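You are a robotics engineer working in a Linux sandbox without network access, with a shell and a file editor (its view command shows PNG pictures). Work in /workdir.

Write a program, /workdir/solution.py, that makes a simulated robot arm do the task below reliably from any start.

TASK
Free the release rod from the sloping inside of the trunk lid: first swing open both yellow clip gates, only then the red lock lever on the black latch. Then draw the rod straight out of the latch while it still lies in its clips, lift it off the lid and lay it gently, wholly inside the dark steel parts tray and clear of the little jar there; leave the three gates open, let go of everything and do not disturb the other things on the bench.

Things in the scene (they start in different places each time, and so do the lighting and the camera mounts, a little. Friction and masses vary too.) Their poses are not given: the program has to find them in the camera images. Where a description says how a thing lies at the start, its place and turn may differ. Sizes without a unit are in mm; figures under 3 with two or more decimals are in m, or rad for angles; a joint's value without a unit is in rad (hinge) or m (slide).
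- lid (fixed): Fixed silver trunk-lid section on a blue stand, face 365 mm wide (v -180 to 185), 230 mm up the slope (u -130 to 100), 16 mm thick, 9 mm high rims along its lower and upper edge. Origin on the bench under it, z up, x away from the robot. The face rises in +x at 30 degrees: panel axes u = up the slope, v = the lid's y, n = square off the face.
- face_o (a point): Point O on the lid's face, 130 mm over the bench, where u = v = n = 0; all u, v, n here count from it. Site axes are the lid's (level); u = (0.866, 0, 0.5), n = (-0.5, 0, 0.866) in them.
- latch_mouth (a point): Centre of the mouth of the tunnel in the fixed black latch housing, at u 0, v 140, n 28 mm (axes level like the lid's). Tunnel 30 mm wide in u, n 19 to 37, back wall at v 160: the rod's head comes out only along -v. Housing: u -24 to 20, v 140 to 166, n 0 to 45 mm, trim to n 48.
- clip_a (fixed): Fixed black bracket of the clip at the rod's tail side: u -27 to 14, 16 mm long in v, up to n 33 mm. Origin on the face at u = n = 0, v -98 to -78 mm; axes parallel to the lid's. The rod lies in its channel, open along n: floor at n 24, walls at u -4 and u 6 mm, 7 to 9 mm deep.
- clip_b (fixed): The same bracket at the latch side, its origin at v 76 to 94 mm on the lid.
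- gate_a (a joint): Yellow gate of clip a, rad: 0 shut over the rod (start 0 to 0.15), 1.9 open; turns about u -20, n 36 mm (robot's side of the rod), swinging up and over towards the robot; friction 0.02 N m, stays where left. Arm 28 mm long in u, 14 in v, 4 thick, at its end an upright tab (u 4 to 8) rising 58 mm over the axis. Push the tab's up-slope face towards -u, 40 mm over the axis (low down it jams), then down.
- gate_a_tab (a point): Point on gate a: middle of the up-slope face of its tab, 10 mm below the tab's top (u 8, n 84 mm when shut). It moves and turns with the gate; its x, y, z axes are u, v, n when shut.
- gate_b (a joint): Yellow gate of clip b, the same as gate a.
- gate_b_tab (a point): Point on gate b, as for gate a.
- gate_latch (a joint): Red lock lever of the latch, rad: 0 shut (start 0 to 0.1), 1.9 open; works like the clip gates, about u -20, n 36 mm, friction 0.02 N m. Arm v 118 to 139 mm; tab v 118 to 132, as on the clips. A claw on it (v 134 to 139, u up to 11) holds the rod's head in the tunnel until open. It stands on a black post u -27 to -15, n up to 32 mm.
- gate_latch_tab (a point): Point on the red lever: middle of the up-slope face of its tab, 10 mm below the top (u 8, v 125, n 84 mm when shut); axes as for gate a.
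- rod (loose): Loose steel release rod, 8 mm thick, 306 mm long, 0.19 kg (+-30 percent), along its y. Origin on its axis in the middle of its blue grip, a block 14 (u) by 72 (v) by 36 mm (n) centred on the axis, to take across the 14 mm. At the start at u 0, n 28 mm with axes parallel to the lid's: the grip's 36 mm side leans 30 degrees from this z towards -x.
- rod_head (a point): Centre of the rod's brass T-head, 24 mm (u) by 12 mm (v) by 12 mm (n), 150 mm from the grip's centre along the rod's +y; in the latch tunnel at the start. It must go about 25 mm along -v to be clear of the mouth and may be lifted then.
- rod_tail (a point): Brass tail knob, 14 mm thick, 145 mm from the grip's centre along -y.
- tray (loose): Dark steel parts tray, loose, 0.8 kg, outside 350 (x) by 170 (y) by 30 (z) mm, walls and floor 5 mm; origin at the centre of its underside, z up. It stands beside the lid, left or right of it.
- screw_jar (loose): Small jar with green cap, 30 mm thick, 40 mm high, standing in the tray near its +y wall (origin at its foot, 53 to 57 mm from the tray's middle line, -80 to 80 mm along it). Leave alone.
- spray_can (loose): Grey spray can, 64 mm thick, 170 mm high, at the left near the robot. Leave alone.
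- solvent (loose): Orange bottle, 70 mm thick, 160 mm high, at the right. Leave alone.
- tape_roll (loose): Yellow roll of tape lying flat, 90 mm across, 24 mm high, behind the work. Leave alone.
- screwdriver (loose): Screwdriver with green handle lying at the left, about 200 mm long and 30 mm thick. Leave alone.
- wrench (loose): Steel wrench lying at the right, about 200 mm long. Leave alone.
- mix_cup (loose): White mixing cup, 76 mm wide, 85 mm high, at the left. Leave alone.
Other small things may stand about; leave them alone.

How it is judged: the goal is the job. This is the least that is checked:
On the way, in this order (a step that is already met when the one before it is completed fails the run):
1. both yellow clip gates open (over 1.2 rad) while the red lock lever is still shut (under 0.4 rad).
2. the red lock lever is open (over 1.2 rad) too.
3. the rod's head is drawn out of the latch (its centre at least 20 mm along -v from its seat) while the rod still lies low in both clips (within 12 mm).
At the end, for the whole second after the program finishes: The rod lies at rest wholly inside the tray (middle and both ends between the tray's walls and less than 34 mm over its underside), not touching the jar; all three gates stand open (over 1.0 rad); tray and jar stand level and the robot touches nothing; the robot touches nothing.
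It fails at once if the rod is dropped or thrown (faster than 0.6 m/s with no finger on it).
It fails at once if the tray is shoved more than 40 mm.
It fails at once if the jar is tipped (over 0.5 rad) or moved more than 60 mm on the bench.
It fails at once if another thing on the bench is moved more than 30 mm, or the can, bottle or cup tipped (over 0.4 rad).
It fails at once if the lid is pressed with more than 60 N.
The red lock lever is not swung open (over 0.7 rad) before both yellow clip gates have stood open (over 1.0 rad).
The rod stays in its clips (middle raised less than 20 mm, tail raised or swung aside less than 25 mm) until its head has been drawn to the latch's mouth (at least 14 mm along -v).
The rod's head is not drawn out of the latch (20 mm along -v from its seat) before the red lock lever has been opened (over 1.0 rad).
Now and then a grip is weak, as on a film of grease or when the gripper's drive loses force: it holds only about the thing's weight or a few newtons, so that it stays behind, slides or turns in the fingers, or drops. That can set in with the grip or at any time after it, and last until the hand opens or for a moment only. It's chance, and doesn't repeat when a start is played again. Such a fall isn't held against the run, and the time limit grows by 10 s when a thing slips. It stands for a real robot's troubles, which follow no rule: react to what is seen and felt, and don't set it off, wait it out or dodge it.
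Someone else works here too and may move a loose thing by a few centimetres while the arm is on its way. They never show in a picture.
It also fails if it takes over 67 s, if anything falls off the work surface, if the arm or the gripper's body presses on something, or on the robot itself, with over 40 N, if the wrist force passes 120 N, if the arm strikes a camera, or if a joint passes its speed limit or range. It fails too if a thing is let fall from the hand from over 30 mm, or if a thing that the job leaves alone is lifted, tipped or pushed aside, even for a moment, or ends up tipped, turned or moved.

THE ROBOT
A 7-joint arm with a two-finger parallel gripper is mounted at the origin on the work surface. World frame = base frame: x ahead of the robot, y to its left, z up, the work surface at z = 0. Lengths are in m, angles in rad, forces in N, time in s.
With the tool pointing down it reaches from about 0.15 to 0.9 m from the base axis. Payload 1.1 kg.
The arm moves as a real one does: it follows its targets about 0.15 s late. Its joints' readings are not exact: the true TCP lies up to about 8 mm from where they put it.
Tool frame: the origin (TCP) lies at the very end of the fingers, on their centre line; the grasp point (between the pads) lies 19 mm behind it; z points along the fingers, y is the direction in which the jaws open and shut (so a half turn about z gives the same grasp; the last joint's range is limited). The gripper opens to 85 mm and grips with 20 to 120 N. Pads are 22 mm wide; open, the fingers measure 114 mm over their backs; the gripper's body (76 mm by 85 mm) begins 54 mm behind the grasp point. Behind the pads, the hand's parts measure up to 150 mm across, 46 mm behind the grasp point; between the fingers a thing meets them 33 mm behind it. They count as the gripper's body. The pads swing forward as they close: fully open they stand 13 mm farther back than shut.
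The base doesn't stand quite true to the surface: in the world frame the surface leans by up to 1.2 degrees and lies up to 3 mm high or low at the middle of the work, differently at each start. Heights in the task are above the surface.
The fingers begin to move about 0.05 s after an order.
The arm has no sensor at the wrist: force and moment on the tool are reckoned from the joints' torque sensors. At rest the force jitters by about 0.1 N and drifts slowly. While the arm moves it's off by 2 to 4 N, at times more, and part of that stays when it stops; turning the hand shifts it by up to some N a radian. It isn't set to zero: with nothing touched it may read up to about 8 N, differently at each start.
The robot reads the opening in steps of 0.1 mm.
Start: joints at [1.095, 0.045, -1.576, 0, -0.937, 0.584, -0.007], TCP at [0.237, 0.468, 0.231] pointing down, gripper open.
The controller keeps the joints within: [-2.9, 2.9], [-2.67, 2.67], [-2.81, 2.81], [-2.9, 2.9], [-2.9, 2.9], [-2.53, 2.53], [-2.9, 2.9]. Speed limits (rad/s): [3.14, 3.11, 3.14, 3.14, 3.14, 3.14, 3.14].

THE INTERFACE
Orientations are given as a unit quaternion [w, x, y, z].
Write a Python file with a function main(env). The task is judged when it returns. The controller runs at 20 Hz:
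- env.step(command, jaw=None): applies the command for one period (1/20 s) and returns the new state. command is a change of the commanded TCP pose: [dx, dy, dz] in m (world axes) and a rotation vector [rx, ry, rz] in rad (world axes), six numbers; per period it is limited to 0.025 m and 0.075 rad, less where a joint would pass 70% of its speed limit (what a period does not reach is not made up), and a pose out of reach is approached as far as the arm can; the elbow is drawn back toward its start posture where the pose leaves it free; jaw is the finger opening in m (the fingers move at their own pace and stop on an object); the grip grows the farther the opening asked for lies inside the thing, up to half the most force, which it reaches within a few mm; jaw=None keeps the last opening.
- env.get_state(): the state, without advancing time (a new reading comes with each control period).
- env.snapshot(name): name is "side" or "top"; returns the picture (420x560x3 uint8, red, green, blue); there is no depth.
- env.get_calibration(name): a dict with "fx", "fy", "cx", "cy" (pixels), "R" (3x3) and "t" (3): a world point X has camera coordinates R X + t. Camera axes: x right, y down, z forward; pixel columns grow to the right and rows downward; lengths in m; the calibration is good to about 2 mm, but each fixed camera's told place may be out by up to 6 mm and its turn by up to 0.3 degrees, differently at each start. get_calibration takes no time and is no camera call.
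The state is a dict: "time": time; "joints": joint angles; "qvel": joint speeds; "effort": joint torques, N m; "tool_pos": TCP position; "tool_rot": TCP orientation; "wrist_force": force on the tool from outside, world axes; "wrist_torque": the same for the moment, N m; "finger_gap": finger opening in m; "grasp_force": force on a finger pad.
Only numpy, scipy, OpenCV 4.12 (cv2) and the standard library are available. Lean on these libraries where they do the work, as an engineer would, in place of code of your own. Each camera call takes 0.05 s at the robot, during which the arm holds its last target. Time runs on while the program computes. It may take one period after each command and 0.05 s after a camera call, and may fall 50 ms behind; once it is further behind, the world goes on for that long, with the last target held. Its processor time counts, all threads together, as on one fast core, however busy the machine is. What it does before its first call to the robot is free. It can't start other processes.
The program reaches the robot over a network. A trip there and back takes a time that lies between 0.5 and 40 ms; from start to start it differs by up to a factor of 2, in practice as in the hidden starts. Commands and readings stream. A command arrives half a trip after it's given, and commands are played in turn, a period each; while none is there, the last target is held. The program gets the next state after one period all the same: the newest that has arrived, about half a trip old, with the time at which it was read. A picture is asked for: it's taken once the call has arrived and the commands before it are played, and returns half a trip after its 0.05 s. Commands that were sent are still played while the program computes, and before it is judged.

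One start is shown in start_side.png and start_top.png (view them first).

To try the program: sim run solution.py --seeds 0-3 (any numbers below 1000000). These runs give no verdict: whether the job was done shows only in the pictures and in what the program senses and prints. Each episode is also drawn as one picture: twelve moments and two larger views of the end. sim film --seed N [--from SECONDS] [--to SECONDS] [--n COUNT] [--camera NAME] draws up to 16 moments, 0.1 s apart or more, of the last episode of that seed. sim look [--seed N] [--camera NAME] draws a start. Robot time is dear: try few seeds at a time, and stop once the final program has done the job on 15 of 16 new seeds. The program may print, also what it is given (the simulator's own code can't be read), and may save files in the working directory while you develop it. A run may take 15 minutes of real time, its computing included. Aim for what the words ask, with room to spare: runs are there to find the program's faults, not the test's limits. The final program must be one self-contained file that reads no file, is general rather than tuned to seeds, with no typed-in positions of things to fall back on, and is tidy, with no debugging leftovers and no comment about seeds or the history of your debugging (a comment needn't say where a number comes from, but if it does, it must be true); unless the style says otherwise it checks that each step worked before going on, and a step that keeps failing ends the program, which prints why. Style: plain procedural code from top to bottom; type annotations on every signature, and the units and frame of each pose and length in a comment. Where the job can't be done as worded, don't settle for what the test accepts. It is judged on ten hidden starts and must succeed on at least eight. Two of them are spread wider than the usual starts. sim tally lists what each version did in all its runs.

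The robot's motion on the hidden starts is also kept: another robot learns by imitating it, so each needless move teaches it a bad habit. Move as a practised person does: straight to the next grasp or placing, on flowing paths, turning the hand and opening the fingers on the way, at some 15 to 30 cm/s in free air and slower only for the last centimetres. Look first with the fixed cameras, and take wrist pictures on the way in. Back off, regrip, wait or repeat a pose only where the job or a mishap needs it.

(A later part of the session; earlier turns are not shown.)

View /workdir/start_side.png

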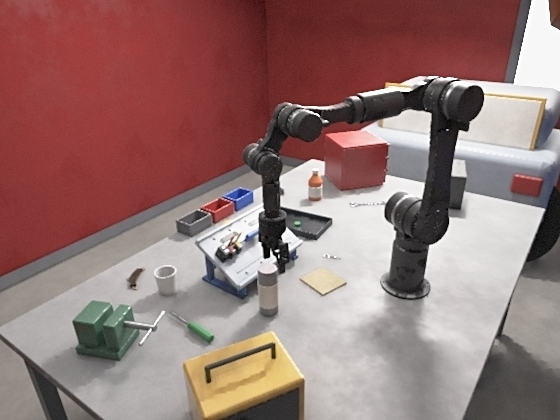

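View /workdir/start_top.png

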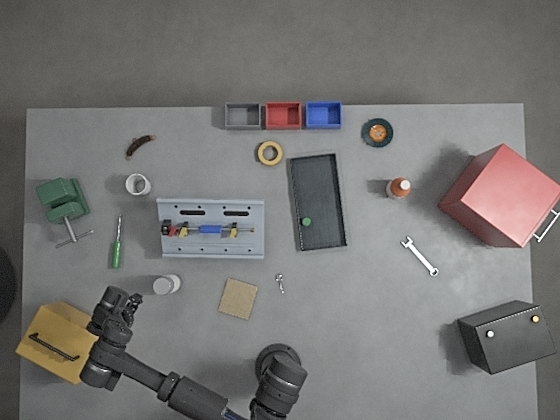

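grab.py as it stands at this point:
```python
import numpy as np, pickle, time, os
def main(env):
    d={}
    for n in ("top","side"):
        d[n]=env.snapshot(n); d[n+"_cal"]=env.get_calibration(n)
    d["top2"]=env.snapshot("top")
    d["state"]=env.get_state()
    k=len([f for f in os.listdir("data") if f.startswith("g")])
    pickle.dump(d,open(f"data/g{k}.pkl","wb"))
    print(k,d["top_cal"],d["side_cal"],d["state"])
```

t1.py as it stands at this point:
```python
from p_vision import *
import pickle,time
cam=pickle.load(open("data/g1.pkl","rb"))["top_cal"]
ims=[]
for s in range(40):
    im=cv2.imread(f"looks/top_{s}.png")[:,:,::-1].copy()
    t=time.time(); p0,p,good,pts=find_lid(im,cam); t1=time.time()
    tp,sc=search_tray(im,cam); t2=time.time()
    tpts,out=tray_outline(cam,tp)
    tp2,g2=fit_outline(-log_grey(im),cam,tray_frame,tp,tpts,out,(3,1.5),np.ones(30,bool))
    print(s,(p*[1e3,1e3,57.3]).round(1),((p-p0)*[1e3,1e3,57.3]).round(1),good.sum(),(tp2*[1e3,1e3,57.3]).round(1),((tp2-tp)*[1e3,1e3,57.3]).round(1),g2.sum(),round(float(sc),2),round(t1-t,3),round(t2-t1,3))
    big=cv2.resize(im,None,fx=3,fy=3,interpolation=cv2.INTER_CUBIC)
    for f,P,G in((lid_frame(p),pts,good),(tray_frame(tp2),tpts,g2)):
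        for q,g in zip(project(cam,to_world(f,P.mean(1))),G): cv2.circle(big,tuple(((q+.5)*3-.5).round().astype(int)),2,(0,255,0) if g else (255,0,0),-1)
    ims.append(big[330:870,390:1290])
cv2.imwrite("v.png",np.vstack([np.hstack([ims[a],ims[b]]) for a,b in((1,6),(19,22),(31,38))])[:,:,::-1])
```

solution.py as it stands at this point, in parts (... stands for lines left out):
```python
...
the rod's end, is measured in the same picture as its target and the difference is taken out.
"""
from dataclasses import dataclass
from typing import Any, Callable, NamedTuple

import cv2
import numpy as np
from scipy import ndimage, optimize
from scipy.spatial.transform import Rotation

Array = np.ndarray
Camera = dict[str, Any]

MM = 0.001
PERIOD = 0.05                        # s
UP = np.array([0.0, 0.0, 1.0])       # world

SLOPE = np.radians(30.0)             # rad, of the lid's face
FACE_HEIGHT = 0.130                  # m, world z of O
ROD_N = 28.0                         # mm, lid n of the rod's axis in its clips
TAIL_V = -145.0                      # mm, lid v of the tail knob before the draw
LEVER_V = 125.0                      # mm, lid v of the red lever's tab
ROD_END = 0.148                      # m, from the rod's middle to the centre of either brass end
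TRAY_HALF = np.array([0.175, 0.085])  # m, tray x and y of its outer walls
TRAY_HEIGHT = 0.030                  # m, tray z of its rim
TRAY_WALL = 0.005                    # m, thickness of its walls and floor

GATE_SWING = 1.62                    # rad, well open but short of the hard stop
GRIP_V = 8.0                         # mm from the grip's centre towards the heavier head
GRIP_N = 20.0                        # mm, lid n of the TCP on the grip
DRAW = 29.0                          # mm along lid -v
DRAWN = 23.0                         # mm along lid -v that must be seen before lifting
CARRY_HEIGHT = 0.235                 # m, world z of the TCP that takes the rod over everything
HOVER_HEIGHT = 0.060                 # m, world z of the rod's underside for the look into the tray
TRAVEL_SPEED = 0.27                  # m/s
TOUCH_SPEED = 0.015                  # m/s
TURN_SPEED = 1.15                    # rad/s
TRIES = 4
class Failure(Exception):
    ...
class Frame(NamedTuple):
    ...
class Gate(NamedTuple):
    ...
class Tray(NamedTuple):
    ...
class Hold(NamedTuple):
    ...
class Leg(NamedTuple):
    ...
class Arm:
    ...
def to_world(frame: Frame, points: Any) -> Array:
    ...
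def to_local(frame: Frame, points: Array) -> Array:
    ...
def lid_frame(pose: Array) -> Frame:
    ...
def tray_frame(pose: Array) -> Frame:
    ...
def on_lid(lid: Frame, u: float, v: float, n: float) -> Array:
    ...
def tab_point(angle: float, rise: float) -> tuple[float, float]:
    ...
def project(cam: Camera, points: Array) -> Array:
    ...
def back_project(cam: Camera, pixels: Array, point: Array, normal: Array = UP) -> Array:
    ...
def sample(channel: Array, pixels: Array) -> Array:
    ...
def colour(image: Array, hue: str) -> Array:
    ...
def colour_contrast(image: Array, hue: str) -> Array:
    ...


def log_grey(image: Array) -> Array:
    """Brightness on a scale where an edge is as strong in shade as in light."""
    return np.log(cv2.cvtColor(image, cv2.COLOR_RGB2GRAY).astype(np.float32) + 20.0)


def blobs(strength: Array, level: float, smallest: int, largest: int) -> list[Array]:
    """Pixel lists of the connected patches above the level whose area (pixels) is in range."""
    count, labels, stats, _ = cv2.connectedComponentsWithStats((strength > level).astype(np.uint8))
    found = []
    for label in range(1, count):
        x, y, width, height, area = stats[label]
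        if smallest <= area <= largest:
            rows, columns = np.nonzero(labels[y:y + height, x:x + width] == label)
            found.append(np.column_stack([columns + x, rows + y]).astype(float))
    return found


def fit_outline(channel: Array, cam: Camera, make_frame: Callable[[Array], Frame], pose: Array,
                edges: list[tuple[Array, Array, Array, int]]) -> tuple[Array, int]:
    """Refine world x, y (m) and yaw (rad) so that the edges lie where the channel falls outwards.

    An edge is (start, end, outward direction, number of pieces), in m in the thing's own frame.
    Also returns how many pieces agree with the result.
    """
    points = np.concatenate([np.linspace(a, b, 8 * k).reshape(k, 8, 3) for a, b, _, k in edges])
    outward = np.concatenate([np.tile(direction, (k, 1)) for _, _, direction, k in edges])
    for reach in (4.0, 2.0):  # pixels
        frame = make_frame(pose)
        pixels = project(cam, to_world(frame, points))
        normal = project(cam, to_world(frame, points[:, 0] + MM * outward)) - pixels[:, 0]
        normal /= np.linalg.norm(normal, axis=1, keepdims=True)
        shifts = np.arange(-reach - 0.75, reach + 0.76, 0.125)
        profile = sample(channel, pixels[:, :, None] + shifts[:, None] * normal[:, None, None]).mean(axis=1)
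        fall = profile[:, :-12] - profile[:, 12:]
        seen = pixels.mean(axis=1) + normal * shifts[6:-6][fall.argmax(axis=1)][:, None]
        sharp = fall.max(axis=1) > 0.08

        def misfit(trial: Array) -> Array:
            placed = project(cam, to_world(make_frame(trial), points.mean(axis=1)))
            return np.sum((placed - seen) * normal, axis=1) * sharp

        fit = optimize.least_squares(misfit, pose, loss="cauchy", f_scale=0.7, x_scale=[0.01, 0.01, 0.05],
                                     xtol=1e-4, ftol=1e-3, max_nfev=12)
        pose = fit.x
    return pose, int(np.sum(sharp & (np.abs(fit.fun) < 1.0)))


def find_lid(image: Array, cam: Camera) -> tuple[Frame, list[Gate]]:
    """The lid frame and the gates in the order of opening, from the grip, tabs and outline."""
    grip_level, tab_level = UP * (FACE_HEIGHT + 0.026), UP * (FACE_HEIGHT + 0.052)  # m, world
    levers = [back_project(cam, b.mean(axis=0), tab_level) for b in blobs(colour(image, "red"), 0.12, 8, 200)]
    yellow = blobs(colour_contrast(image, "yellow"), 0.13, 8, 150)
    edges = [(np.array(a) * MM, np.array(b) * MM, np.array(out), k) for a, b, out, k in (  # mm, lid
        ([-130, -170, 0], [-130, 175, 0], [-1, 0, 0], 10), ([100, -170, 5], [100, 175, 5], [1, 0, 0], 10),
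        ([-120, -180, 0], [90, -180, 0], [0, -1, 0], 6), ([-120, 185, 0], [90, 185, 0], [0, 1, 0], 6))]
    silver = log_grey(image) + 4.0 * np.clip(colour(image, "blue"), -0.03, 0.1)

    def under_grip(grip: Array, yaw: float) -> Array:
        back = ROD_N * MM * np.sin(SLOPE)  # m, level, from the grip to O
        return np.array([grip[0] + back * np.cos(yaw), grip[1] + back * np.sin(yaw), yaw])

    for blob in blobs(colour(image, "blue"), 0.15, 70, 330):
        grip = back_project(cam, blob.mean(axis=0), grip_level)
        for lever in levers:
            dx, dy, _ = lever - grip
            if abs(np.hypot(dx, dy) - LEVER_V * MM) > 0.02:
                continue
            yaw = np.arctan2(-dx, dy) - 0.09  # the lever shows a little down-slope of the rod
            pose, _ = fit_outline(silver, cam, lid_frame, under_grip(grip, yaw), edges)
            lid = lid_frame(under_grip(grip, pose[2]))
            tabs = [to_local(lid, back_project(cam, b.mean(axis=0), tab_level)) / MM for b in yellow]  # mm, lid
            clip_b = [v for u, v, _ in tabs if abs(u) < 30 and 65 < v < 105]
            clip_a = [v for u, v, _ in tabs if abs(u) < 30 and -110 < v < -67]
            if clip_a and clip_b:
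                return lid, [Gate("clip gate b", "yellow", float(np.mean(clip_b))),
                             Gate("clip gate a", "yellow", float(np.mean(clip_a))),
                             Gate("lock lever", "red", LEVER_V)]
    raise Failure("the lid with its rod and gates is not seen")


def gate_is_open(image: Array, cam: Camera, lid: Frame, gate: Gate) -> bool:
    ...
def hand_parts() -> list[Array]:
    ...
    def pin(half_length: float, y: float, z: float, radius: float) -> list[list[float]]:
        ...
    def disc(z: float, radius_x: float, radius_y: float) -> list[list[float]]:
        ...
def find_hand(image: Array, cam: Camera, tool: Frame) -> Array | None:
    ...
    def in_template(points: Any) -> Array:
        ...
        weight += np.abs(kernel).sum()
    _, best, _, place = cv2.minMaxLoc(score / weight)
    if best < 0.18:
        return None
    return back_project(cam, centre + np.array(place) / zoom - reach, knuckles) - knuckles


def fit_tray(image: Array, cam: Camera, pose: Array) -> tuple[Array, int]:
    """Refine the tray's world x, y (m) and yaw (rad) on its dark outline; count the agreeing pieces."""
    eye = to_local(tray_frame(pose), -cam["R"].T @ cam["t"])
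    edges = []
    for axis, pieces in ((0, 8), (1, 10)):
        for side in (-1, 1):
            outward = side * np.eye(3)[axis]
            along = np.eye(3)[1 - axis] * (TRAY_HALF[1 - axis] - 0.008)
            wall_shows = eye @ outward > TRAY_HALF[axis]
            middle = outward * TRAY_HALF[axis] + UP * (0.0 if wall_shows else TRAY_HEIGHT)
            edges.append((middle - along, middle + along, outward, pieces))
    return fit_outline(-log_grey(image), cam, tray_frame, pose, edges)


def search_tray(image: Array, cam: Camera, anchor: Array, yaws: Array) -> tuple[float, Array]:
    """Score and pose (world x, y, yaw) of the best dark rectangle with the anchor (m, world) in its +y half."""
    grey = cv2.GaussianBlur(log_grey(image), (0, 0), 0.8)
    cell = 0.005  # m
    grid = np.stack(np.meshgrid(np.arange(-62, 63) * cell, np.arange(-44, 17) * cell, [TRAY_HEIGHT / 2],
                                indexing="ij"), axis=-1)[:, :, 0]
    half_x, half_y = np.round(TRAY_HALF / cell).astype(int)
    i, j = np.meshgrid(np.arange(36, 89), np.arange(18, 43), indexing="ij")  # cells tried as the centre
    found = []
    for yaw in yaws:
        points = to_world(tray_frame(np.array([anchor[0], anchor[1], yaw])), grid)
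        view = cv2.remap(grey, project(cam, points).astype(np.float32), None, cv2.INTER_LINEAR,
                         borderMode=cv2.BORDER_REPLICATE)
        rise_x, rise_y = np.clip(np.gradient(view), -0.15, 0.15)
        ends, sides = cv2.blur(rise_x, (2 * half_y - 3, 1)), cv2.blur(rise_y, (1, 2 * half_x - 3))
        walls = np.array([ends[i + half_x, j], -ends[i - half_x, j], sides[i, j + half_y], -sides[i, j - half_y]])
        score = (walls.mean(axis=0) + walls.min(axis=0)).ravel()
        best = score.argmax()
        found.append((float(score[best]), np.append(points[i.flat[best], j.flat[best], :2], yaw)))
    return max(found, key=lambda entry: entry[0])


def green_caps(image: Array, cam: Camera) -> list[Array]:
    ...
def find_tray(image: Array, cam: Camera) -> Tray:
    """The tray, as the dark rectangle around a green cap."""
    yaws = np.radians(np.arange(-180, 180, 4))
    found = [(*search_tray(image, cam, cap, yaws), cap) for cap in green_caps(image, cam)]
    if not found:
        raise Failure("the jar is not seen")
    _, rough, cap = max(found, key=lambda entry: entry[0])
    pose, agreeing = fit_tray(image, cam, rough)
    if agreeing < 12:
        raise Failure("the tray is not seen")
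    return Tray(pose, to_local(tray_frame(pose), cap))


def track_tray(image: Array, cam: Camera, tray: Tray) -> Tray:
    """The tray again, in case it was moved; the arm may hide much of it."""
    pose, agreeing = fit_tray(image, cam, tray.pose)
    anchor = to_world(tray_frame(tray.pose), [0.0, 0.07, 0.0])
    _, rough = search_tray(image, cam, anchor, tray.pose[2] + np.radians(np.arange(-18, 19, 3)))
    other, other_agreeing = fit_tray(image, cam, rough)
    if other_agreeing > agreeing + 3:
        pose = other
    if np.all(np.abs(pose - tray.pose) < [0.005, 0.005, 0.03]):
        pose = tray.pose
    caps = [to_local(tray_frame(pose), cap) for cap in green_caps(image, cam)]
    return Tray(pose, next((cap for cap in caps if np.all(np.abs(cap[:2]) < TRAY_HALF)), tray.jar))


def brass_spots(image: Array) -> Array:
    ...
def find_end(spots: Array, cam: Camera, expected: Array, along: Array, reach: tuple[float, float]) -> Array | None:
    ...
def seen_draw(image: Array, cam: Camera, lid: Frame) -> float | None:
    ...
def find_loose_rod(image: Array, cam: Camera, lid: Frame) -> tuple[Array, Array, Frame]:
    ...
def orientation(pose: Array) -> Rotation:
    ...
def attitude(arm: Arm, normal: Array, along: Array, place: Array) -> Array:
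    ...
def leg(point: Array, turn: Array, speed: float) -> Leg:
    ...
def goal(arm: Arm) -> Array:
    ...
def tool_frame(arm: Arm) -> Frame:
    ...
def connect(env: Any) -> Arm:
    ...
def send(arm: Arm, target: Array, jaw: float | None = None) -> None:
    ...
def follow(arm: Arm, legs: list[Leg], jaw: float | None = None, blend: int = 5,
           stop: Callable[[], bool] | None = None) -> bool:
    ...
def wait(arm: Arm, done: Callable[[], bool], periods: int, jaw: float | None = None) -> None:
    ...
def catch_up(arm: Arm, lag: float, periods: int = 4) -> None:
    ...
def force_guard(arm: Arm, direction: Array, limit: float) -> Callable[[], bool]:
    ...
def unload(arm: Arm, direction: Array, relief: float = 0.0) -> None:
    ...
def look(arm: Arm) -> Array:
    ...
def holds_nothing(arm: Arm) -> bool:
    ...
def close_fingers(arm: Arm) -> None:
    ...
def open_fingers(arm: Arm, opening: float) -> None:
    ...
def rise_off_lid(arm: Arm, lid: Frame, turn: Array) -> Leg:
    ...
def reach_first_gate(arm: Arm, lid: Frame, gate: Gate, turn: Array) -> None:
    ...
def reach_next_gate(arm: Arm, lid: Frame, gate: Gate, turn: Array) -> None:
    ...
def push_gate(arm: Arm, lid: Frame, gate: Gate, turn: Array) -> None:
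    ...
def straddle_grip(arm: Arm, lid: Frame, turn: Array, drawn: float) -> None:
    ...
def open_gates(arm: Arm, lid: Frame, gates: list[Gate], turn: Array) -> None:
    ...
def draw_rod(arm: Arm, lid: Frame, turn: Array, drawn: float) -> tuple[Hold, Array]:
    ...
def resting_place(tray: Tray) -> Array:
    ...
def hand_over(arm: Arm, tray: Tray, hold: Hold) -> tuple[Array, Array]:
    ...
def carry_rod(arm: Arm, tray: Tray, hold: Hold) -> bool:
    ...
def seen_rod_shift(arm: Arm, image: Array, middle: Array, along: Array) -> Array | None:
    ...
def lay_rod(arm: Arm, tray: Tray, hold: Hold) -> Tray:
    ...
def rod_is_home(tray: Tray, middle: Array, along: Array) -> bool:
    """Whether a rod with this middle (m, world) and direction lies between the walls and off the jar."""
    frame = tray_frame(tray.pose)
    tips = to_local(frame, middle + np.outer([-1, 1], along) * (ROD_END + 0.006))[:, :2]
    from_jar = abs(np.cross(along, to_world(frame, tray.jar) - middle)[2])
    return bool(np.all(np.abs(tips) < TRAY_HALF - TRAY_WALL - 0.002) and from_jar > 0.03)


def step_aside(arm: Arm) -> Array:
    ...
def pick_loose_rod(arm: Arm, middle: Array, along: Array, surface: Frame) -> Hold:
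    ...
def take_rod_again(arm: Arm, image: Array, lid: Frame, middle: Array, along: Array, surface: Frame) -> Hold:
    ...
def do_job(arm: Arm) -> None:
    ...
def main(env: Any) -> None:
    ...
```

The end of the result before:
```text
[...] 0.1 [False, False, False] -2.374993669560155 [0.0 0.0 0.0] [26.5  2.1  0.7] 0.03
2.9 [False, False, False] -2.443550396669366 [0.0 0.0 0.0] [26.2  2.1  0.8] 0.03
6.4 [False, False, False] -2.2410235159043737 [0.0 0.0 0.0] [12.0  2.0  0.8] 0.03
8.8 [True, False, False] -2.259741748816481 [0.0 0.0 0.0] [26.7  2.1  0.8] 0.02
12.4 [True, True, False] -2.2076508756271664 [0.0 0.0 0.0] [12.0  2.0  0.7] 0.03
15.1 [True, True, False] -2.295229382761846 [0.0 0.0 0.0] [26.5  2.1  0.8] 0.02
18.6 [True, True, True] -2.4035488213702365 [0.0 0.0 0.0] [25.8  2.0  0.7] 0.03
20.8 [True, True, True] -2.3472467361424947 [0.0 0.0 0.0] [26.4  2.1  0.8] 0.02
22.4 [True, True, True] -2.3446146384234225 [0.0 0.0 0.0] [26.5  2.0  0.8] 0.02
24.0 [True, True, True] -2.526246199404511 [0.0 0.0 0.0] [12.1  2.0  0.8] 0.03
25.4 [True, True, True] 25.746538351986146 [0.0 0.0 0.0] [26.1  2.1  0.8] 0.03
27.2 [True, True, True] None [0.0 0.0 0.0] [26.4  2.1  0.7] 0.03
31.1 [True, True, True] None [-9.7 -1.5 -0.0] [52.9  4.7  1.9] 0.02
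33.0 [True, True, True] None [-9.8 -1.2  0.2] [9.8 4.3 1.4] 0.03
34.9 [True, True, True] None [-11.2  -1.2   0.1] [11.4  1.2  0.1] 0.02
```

```bash
cd /workdir; cat > grab.py <<'E'
import numpy as np, pickle
def main(env):
    cal=env.get_calibration("top")
    pickle.dump(dict(top=env.snapshot("top"),top_cal=cal),open("data/c%05d.pkl"%(int(abs(cal["t"][0])*1e8)%100000),"wb"))
E
sim run grab.py --seeds 2-25 >/dev/null; cat > t4.py <<'E'
from solution import *
import pickle,glob
ims=[]
for f in sorted(glob.glob("data/c*.pkl"))+["data/g0.pkl","data/g1.pkl"]:
    d=pickle.load(open(f,"rb")); im,cam=d["top"],d["top_cal"]; tr=find_tray(im,cam)
    g=np.stack(np.meshgrid(np.arange(205,-206,-1)*MM,np.arange(110,-111,-1)*MM,[0.03],indexing="ij"),-1)[:,:,0]
    v=cv2.remap(im,project(cam,to_world(tray_frame(tr.pose),g)).astype(np.float32),None,cv2.INTER_CUBIC)
    v=np.clip(v*1.5,0,255).astype(np.uint8)
    for y in (30,380):
        for x in range(25,196,34): cv2.circle(v,(x,y),1,(255,0,0),-1)
    for x in (25,195):
        for y in range(30,381,35): cv2.circle(v,(x,y),1,(255,0,0),-1)
    cv2.putText(v,"%s %.0f"%(f[5:11],tr.jar[1]/MM),(40,100),0,.5,(255,255,0)); ims.append(v)
ims.append(ims[0]*0)
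cv2.imwrite("v.png",np.vstack([np.hstack(ims[i:i+9]) for i in (0,9,18)])[:,:,::-1])
E
python3 t4.py
```

View /workdir/v.png

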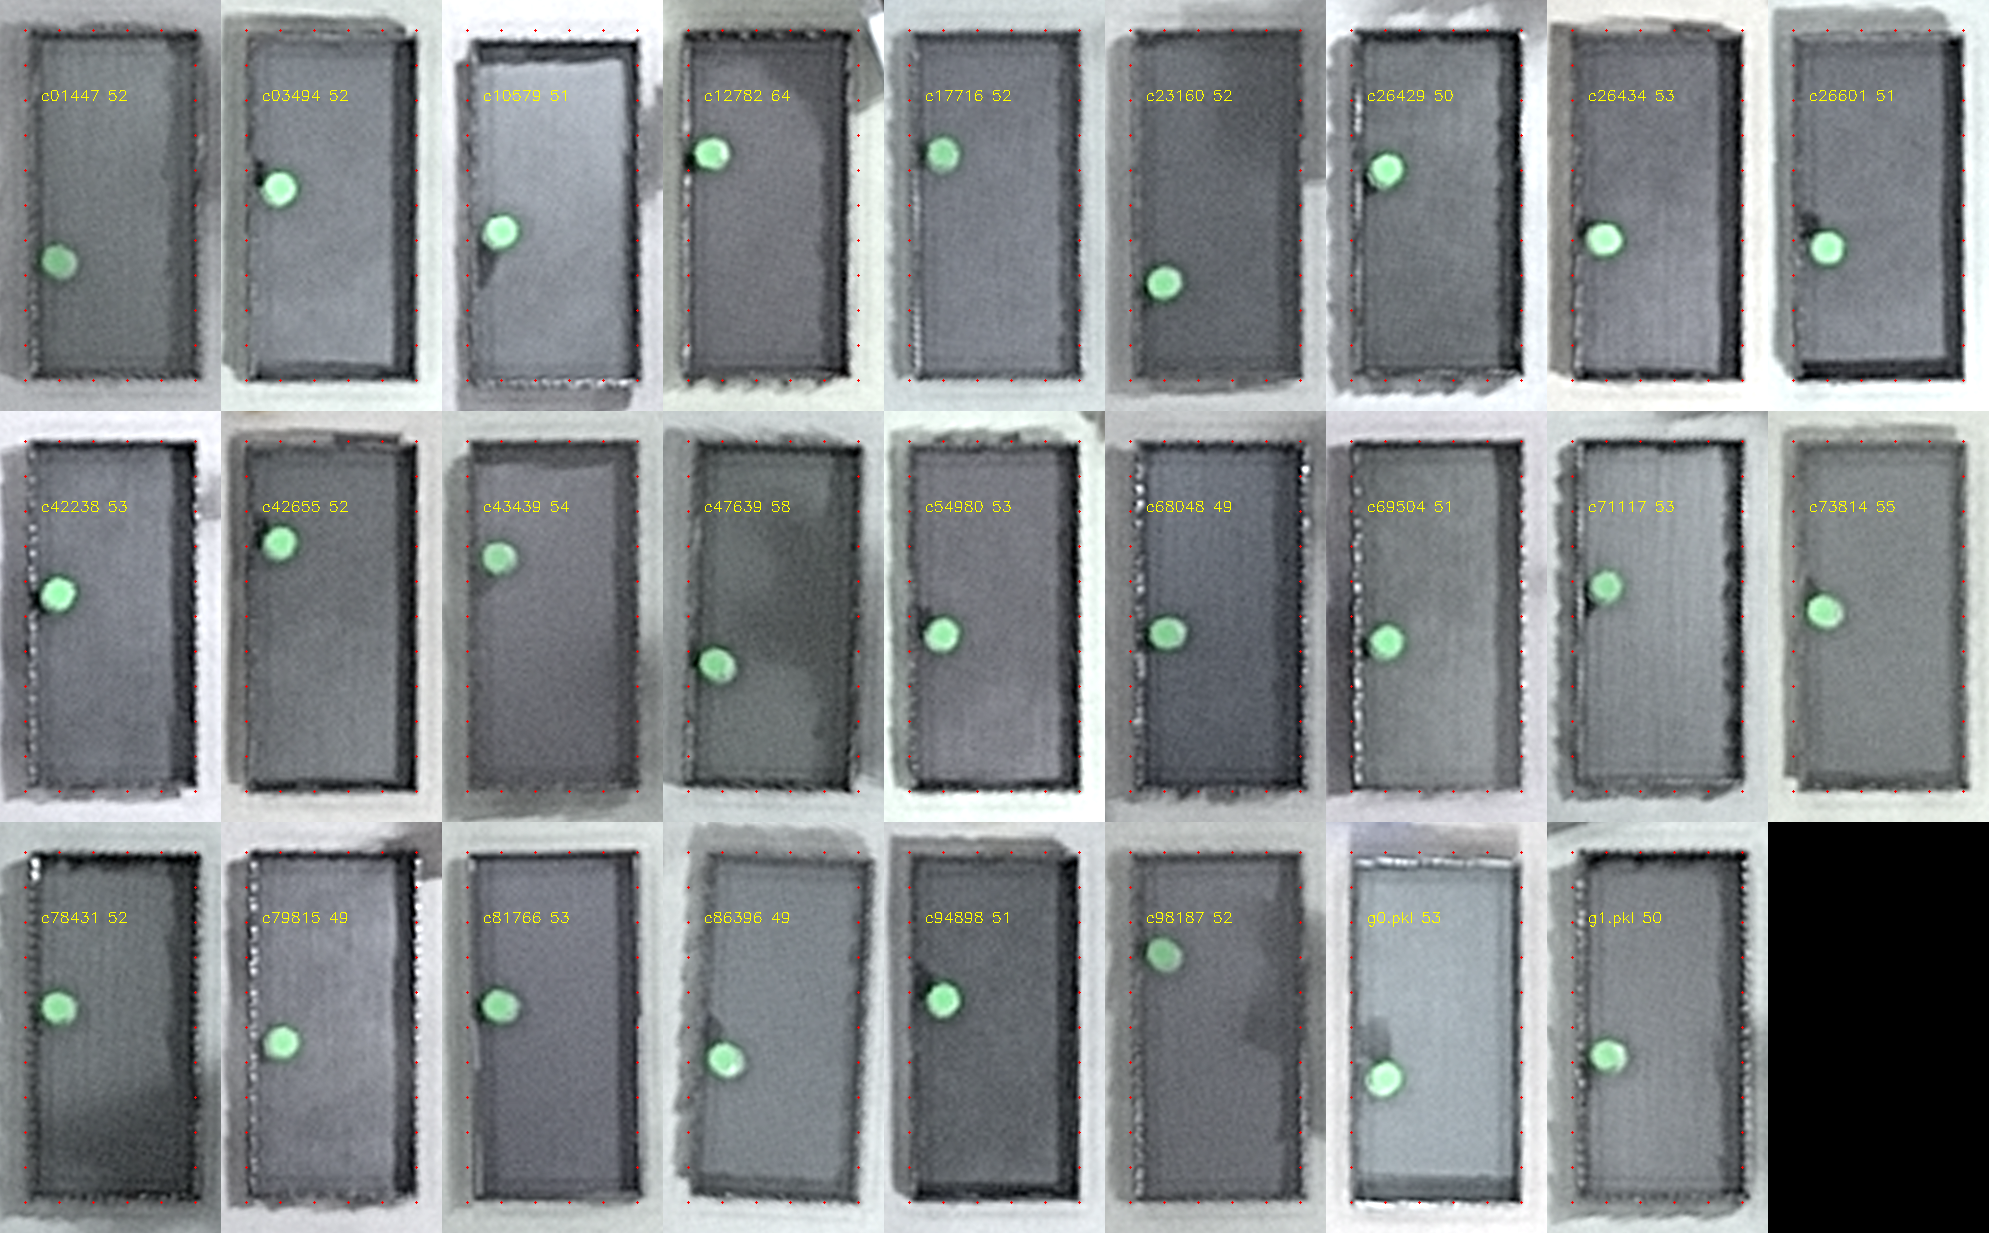

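```bash
cd /workdir; python3 - <<'E'
s=open("solution.py").read()
a=s.index("def fit_outline("); b=s.index("def find_lid")
s=s[:a]+'''def fit_outline(channel: Array, cam: Camera, make_frame: Callable[[Array], Frame], pose: Array,
                edges: list[tuple[Array, Array, Array, int]]) -> tuple[Array, float]:
    """The world x, y (m) and yaw (rad) near `pose` that put the edges where the channel falls outwards.

    An edge is (start, end, outward direction, number of pieces), in m in the thing's own frame.
    Also returns the support for the result: 1 if every piece lies on a sharp edge, 0 if none does.
    """
    points = np.concatenate([np.linspace(a, b, 8 * k).reshape(k, 8, 3) for a, b, _, k in edges])
    outward = np.concatenate([np.tile(direction, (k, 1)) for _, _, direction, k in edges])
    shifts = np.arange(-80, 81) / 8.0  # pixels, outwards
    for steps in (np.array([0.002, 0.002, 0.012]), np.array([0.0006, 0.0006, 0.003])):  # m, m, rad
        frame = make_frame(pose)
        pixels = project(cam, to_world(frame, points))
        normal = project(cam, to_world(frame, points[:, 0] + MM * outward)) - pixels[:, 0]
        normal /= np.linalg.norm(normal, axis=1, keepdims=True)
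        profile = sample(channel, pixels[:, :, None] + shifts[:, None] * normal[:, None, None]).mean(axis=1)
        sharpness = np.tanh(np.maximum(profile[:, :-12] - profile[:, 12:], 0.0) / 0.3)
        per_step = [np.sum((project(cam, to_world(make_frame(pose + step), points)) - pixels).mean(axis=1) * normal,
                           axis=1) for step in np.diag(steps)]
        trials = np.mgrid[-7:8, -7:8, -7:8].reshape(3, -1).T
        places = np.round(8.0 * trials @ per_step).astype(int) + sharpness.shape[1] // 2
        support = sharpness[np.arange(len(points)), np.clip(places, 0, sharpness.shape[1] - 1)].mean(axis=1)
        pose = pose + trials[support.argmax()] * steps
    return pose, float(support.max())


'''+s[b:]
s=s.replace("from scipy import ndimage, optimize","from scipy import ndimage")
s=s.replace('''-> tuple[Array, int]:
    """Refine the tray's world x, y (m) and yaw (rad) on its dark outline; count the agreeing pieces."""''','''-> tuple[Array, float]:
    """The tray's world x, y (m) and yaw (rad), refined on its dark outline, and the support for them."""''')
s=s.replace("fit_outline(-log_grey(image), cam, tray_frame","fit_outline(-matt_grey(image), cam, tray_frame")
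s=s.replace("grey = cv2.GaussianBlur(log_grey(image), (0, 0), 0.8)","grey = cv2.GaussianBlur(matt_grey(image), (0, 0), 0.8)")
s=s.replace('''def blobs(''','''def matt_grey(image: Array) -> Array:
    """The same without thin glints, such as those on the tray's rim."""
    return cv2.morphologyEx(log_grey(image), cv2.MORPH_OPEN, np.ones((3, 3), np.uint8))


def blobs(''')
s=s.replace('''pose, agreeing = fit_tray(image, cam, rough)
    if agreeing < 12:''','''pose, support = fit_tray(image, cam, rough)
    if support < 0.3:''')
s=s.replace("pose, agreeing = fit_tray(image, cam, tray.pose)","pose, support = fit_tray(image, cam, tray.pose)").replace("other, other_agreeing","other, other_support").replace("if other_agreeing > agreeing + 3:","if other_support > support + 0.03:")
s=s.replace('''TAIL_V = -145.0                      # mm, lid v of the tail knob before the draw''','''TAIL_V = -142.0                      # mm, lid v at which the tail knob's colour shows before the draw''').replace("ROD_END = 0.148 ","ROD_END = 0.146 ").replace("ROD_END + 0.006","ROD_END + 0.007")
open("solution.py","w").write(s)
E
python3 t4.py; python3 t2.py | tail -32; cat > t5.py <<'E'
from solution import *
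import pickle,glob
np.set_printoptions(suppress=True,linewidth=200,precision=1,floatmode="fixed")
for f in sorted(glob.glob("data/c*.pkl"))+["data/g0.pkl","data/g1.pkl"]:
    d=pickle.load(open(f,"rb")); im,cam=d["top"],d["top_cal"]; tr=find_tray(im,cam); lid,g=find_lid(im,cam)
    tail=find_end(brass_spots(im),cam,on_lid(lid,0,-145,28),lid.axes[:,1],(0.028,0.012))
    print(f,to_local(lid,tail)/MM,round(fit_tray(im,cam,tr.pose)[1],2),np.array([x.v for x in g]))
E
python3 t5.py
```

View /workdir/v.png

```text
[Gate(name='clip gate b', hue='yellow', v=75.06427029693562), Gate(name='clip gate a', hue='yellow', v=-80.83182692432207), Gate(name='lock lever', hue='red', v=125.0)] Tray(pose=array([ 0.7,  0.1, -0.3]), jar=array([-0.0,  0.1,  0.0])) [  0.2   0.4 130.0]
0.1 [False, False, False] -0.9099902979244234 [0.0 0.0 0.0] [0.6 0.6 0.2] 0.03
4.2 [False, False, False] -0.9920733588048449 [0.0 0.0 0.0] [1.0 0.3 0.2] 0.03
7.7 [False, False, False] -0.9448690851087065 [0.0 0.0 0.0] [0.4 0.3 0.2] 0.03
10.2 [True, False, False] -1.1885130717029426 [0.0 0.0 0.0] [0.7 0.3 0.1] 0.03
13.0 [True, False, False] -1.0659448945688155 [0.0 0.0 0.0] [0.4 0.3 0.2] 0.03
15.6 [True, True, False] -1.0649063638853136 [0.0 0.0 0.0] [0.7 0.3 0.1] 0.03
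18.8 [True, True, False] -1.120354894038229 [0.0 0.0 0.0] [0.3 0.6 0.2] 0.03
20.9 [True, True, True] -1.0317556319010066 [0.0 0.0 0.0] [0.6 0.3 0.2] 0.03
22.5 [True, True, True] -0.9808009081489502 [0.0 0.0 0.0] [0.3 0.3 0.2] 0.03
24.1 [True, True, True] -0.31610424437317874 [0.0 0.0 0.0] [0.4 0.3 0.1] 0.03
25.5 [True, True, True] 26.723857370073716 [0.0 0.0 0.0] [0.4 0.3 0.2] 0.03
27.4 [True, True, True] None [0.0 0.0 0.0] [0.4 0.3 0.2] 0.03
31.8 [True, True, True] None [0.0 0.0 0.0] [0.7 0.7 0.3] 0.03
34.3 [True, True, True] None [0.0 0.0 0.0] [1.0 0.4 0.3] 0.03
36.2 [True, True, True] None [0.0 0.0 0.0] [0.5 0.4 0.5] 0.03
[Gate(name='clip gate b', hue='yellow', v=88.11244333708179), Gate(name='clip gate a', hue='yellow', v=-82.79702743877752), Gate(name='lock lever', hue='red', v=125.0)] Tray(pose=array([ 0.7, -0.3,  0.1]), jar=array([-0.1,  0.1,  0.0])) [  2.3   0.0 130.0]
0.1 [False, False, False] 0.6244992550253698 [0.0 0.0 0.0] [0.5 0.4 0.3] 0.03
2.9 [False, False, False] 0.5559775117581864 [0.0 0.0 0.0] [0.2 0.4 0.3] 0.03
6.4 [False, False, False] 0.7584903611075049 [0.0 0.0 0.0] [0.5 0.4 0.3] 0.03
8.8 [True, False, False] 0.7397573420251717 [0.0 0.0 0.0] [0.5 0.3 0.3] 0.03
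12.4 [True, True, False] 0.7918842764095189 [0.0 0.0 0.0] [0.6 0.3 0.3] 0.03
15.1 [True, True, False] 0.70432314876237 [0.0 0.0 0.0] [0.5 0.3 0.3] 0.03
18.6 [True, True, True] 0.5959770741758916 [0.0 0.0 0.0] [0.4 0.4 0.3] 0.03
20.8 [True, True, True] 0.6522792471759544 [0.0 0.0 0.0] [0.5 0.4 0.3] 0.03
22.4 [True, True, True] 0.6549128287782366 [0.0 0.0 0.0] [0.4 0.4 0.3] 0.02
24.0 [True, True, True] 0.4732785153103407 [0.0 0.0 0.0] [0.5 0.3 0.3] 0.03
25.4 [True, True, True] 28.746427144933534 [0.0 0.0 0.0] [0.4 0.4 0.3] 0.02
27.2 [True, True, True] None [0.0 0.0 0.0] [0.5 0.3 0.3] 0.03
31.1 [True, True, True] None [0.0 0.0 0.0] [3.3 1.0 0.9] 0.03
33.0 [True, True, True] None [0.0 0.0 0.0] [2.9 0.9 0.9] 0.03
34.9 [True, True, True] None [0.0 0.0 0.0] [0.4 0.8 0.4] 0.03
data/c01447.pkl [   1.7 -140.6   27.0] 0.64 [ 91.3 -79.4 125.0]
data/c03494.pkl [   0.2 -140.3   27.9] 0.71 [ 88.8 -93.2 125.0]
data/c10579.pkl [  -0.1 -142.3   28.0] 0.66 [ 81.0 -86.2 125.0]
data/c12782.pkl [   1.6 -140.6   27.1] 0.8 [ 82.1 -87.8 125.0]
data/c17716.pkl [   0.9 -142.0   27.5] 0.8 [ 81.0 -93.8 125.0]
data/c23160.pkl [   1.0 -141.5   27.4] 0.69 [ 92.1 -92.0 125.0]
data/c26429.pkl [   1.9 -141.5   26.9] 0.81 [ 85.2 -89.5 125.0]
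data/c26434.pkl [   0.4 -141.7   27.8] 0.79 [ 87.1 -89.3 125.0]
data/c26601.pkl [  -0.0 -141.6   28.0] 0.77 [ 77.7 -98.4 125.0]
data/c42238.pkl [   0.6 -141.4   27.7] 0.79 [ 81.1 -94.2 125.0]
data/c42655.pkl [   0.4 -140.4   27.8] 0.71 [ 89.6 -81.4 125.0]
data/c43439.pkl [  -0.9 -142.9   28.5] 0.72 [ 95.3 -94.6 125.0]
data/c47639.pkl [   1.2 -141.0   27.3] 0.76 [ 88.7 -81.2 125.0]
data/c54980.pkl [  -0.0 -141.7   28.0] 0.83 [ 85.1 -95.4 125.0]
data/c68048.pkl [   1.4 -140.0   27.2] 0.78 [ 86.8 -85.4 125.0]
data/c69504.pkl [   0.7 -141.9   27.6] 0.85 [ 75.9 -85.5 125.0]
data/c71117.pkl [   1.2 -140.4   27.3] 0.74 [ 86.0 -78.8 125.0]
data/c73814.pkl [   1.5 -141.4   27.1] 0.7 [ 93.0 -78.9 125.0]
data/c78431.pkl [   1.7 -141.0   27.0] 0.8 [ 81.8 -89.8 125.0]
data/c79815.pkl [   1.6 -140.5   27.1] 0.79 [ 78.5 -81.5 125.0]
data/c81766.pkl [   1.6 -143.6   27.1] 0.75 [ 83.8 -89.1 125.0]
data/c86396.pkl [   1.4 -141.2   27.2] 0.65 [ 89.3 -80.9 125.0]
data/c94898.pkl [   0.6 -141.6   27.6] 0.82 [ 90.5 -86.7 125.0]
data/c98187.pkl [   1.3 -142.7   27.3] 0.71 [ 80.5 -93.1 125.0]
data/g0.pkl [  -1.4 -142.6   28.8] 0.8 [ 88.1 -82.8 125.0]
data/g1.pkl [   1.2 -141.1   27.3] 0.72 [ 75.1 -80.8 125.0]
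```

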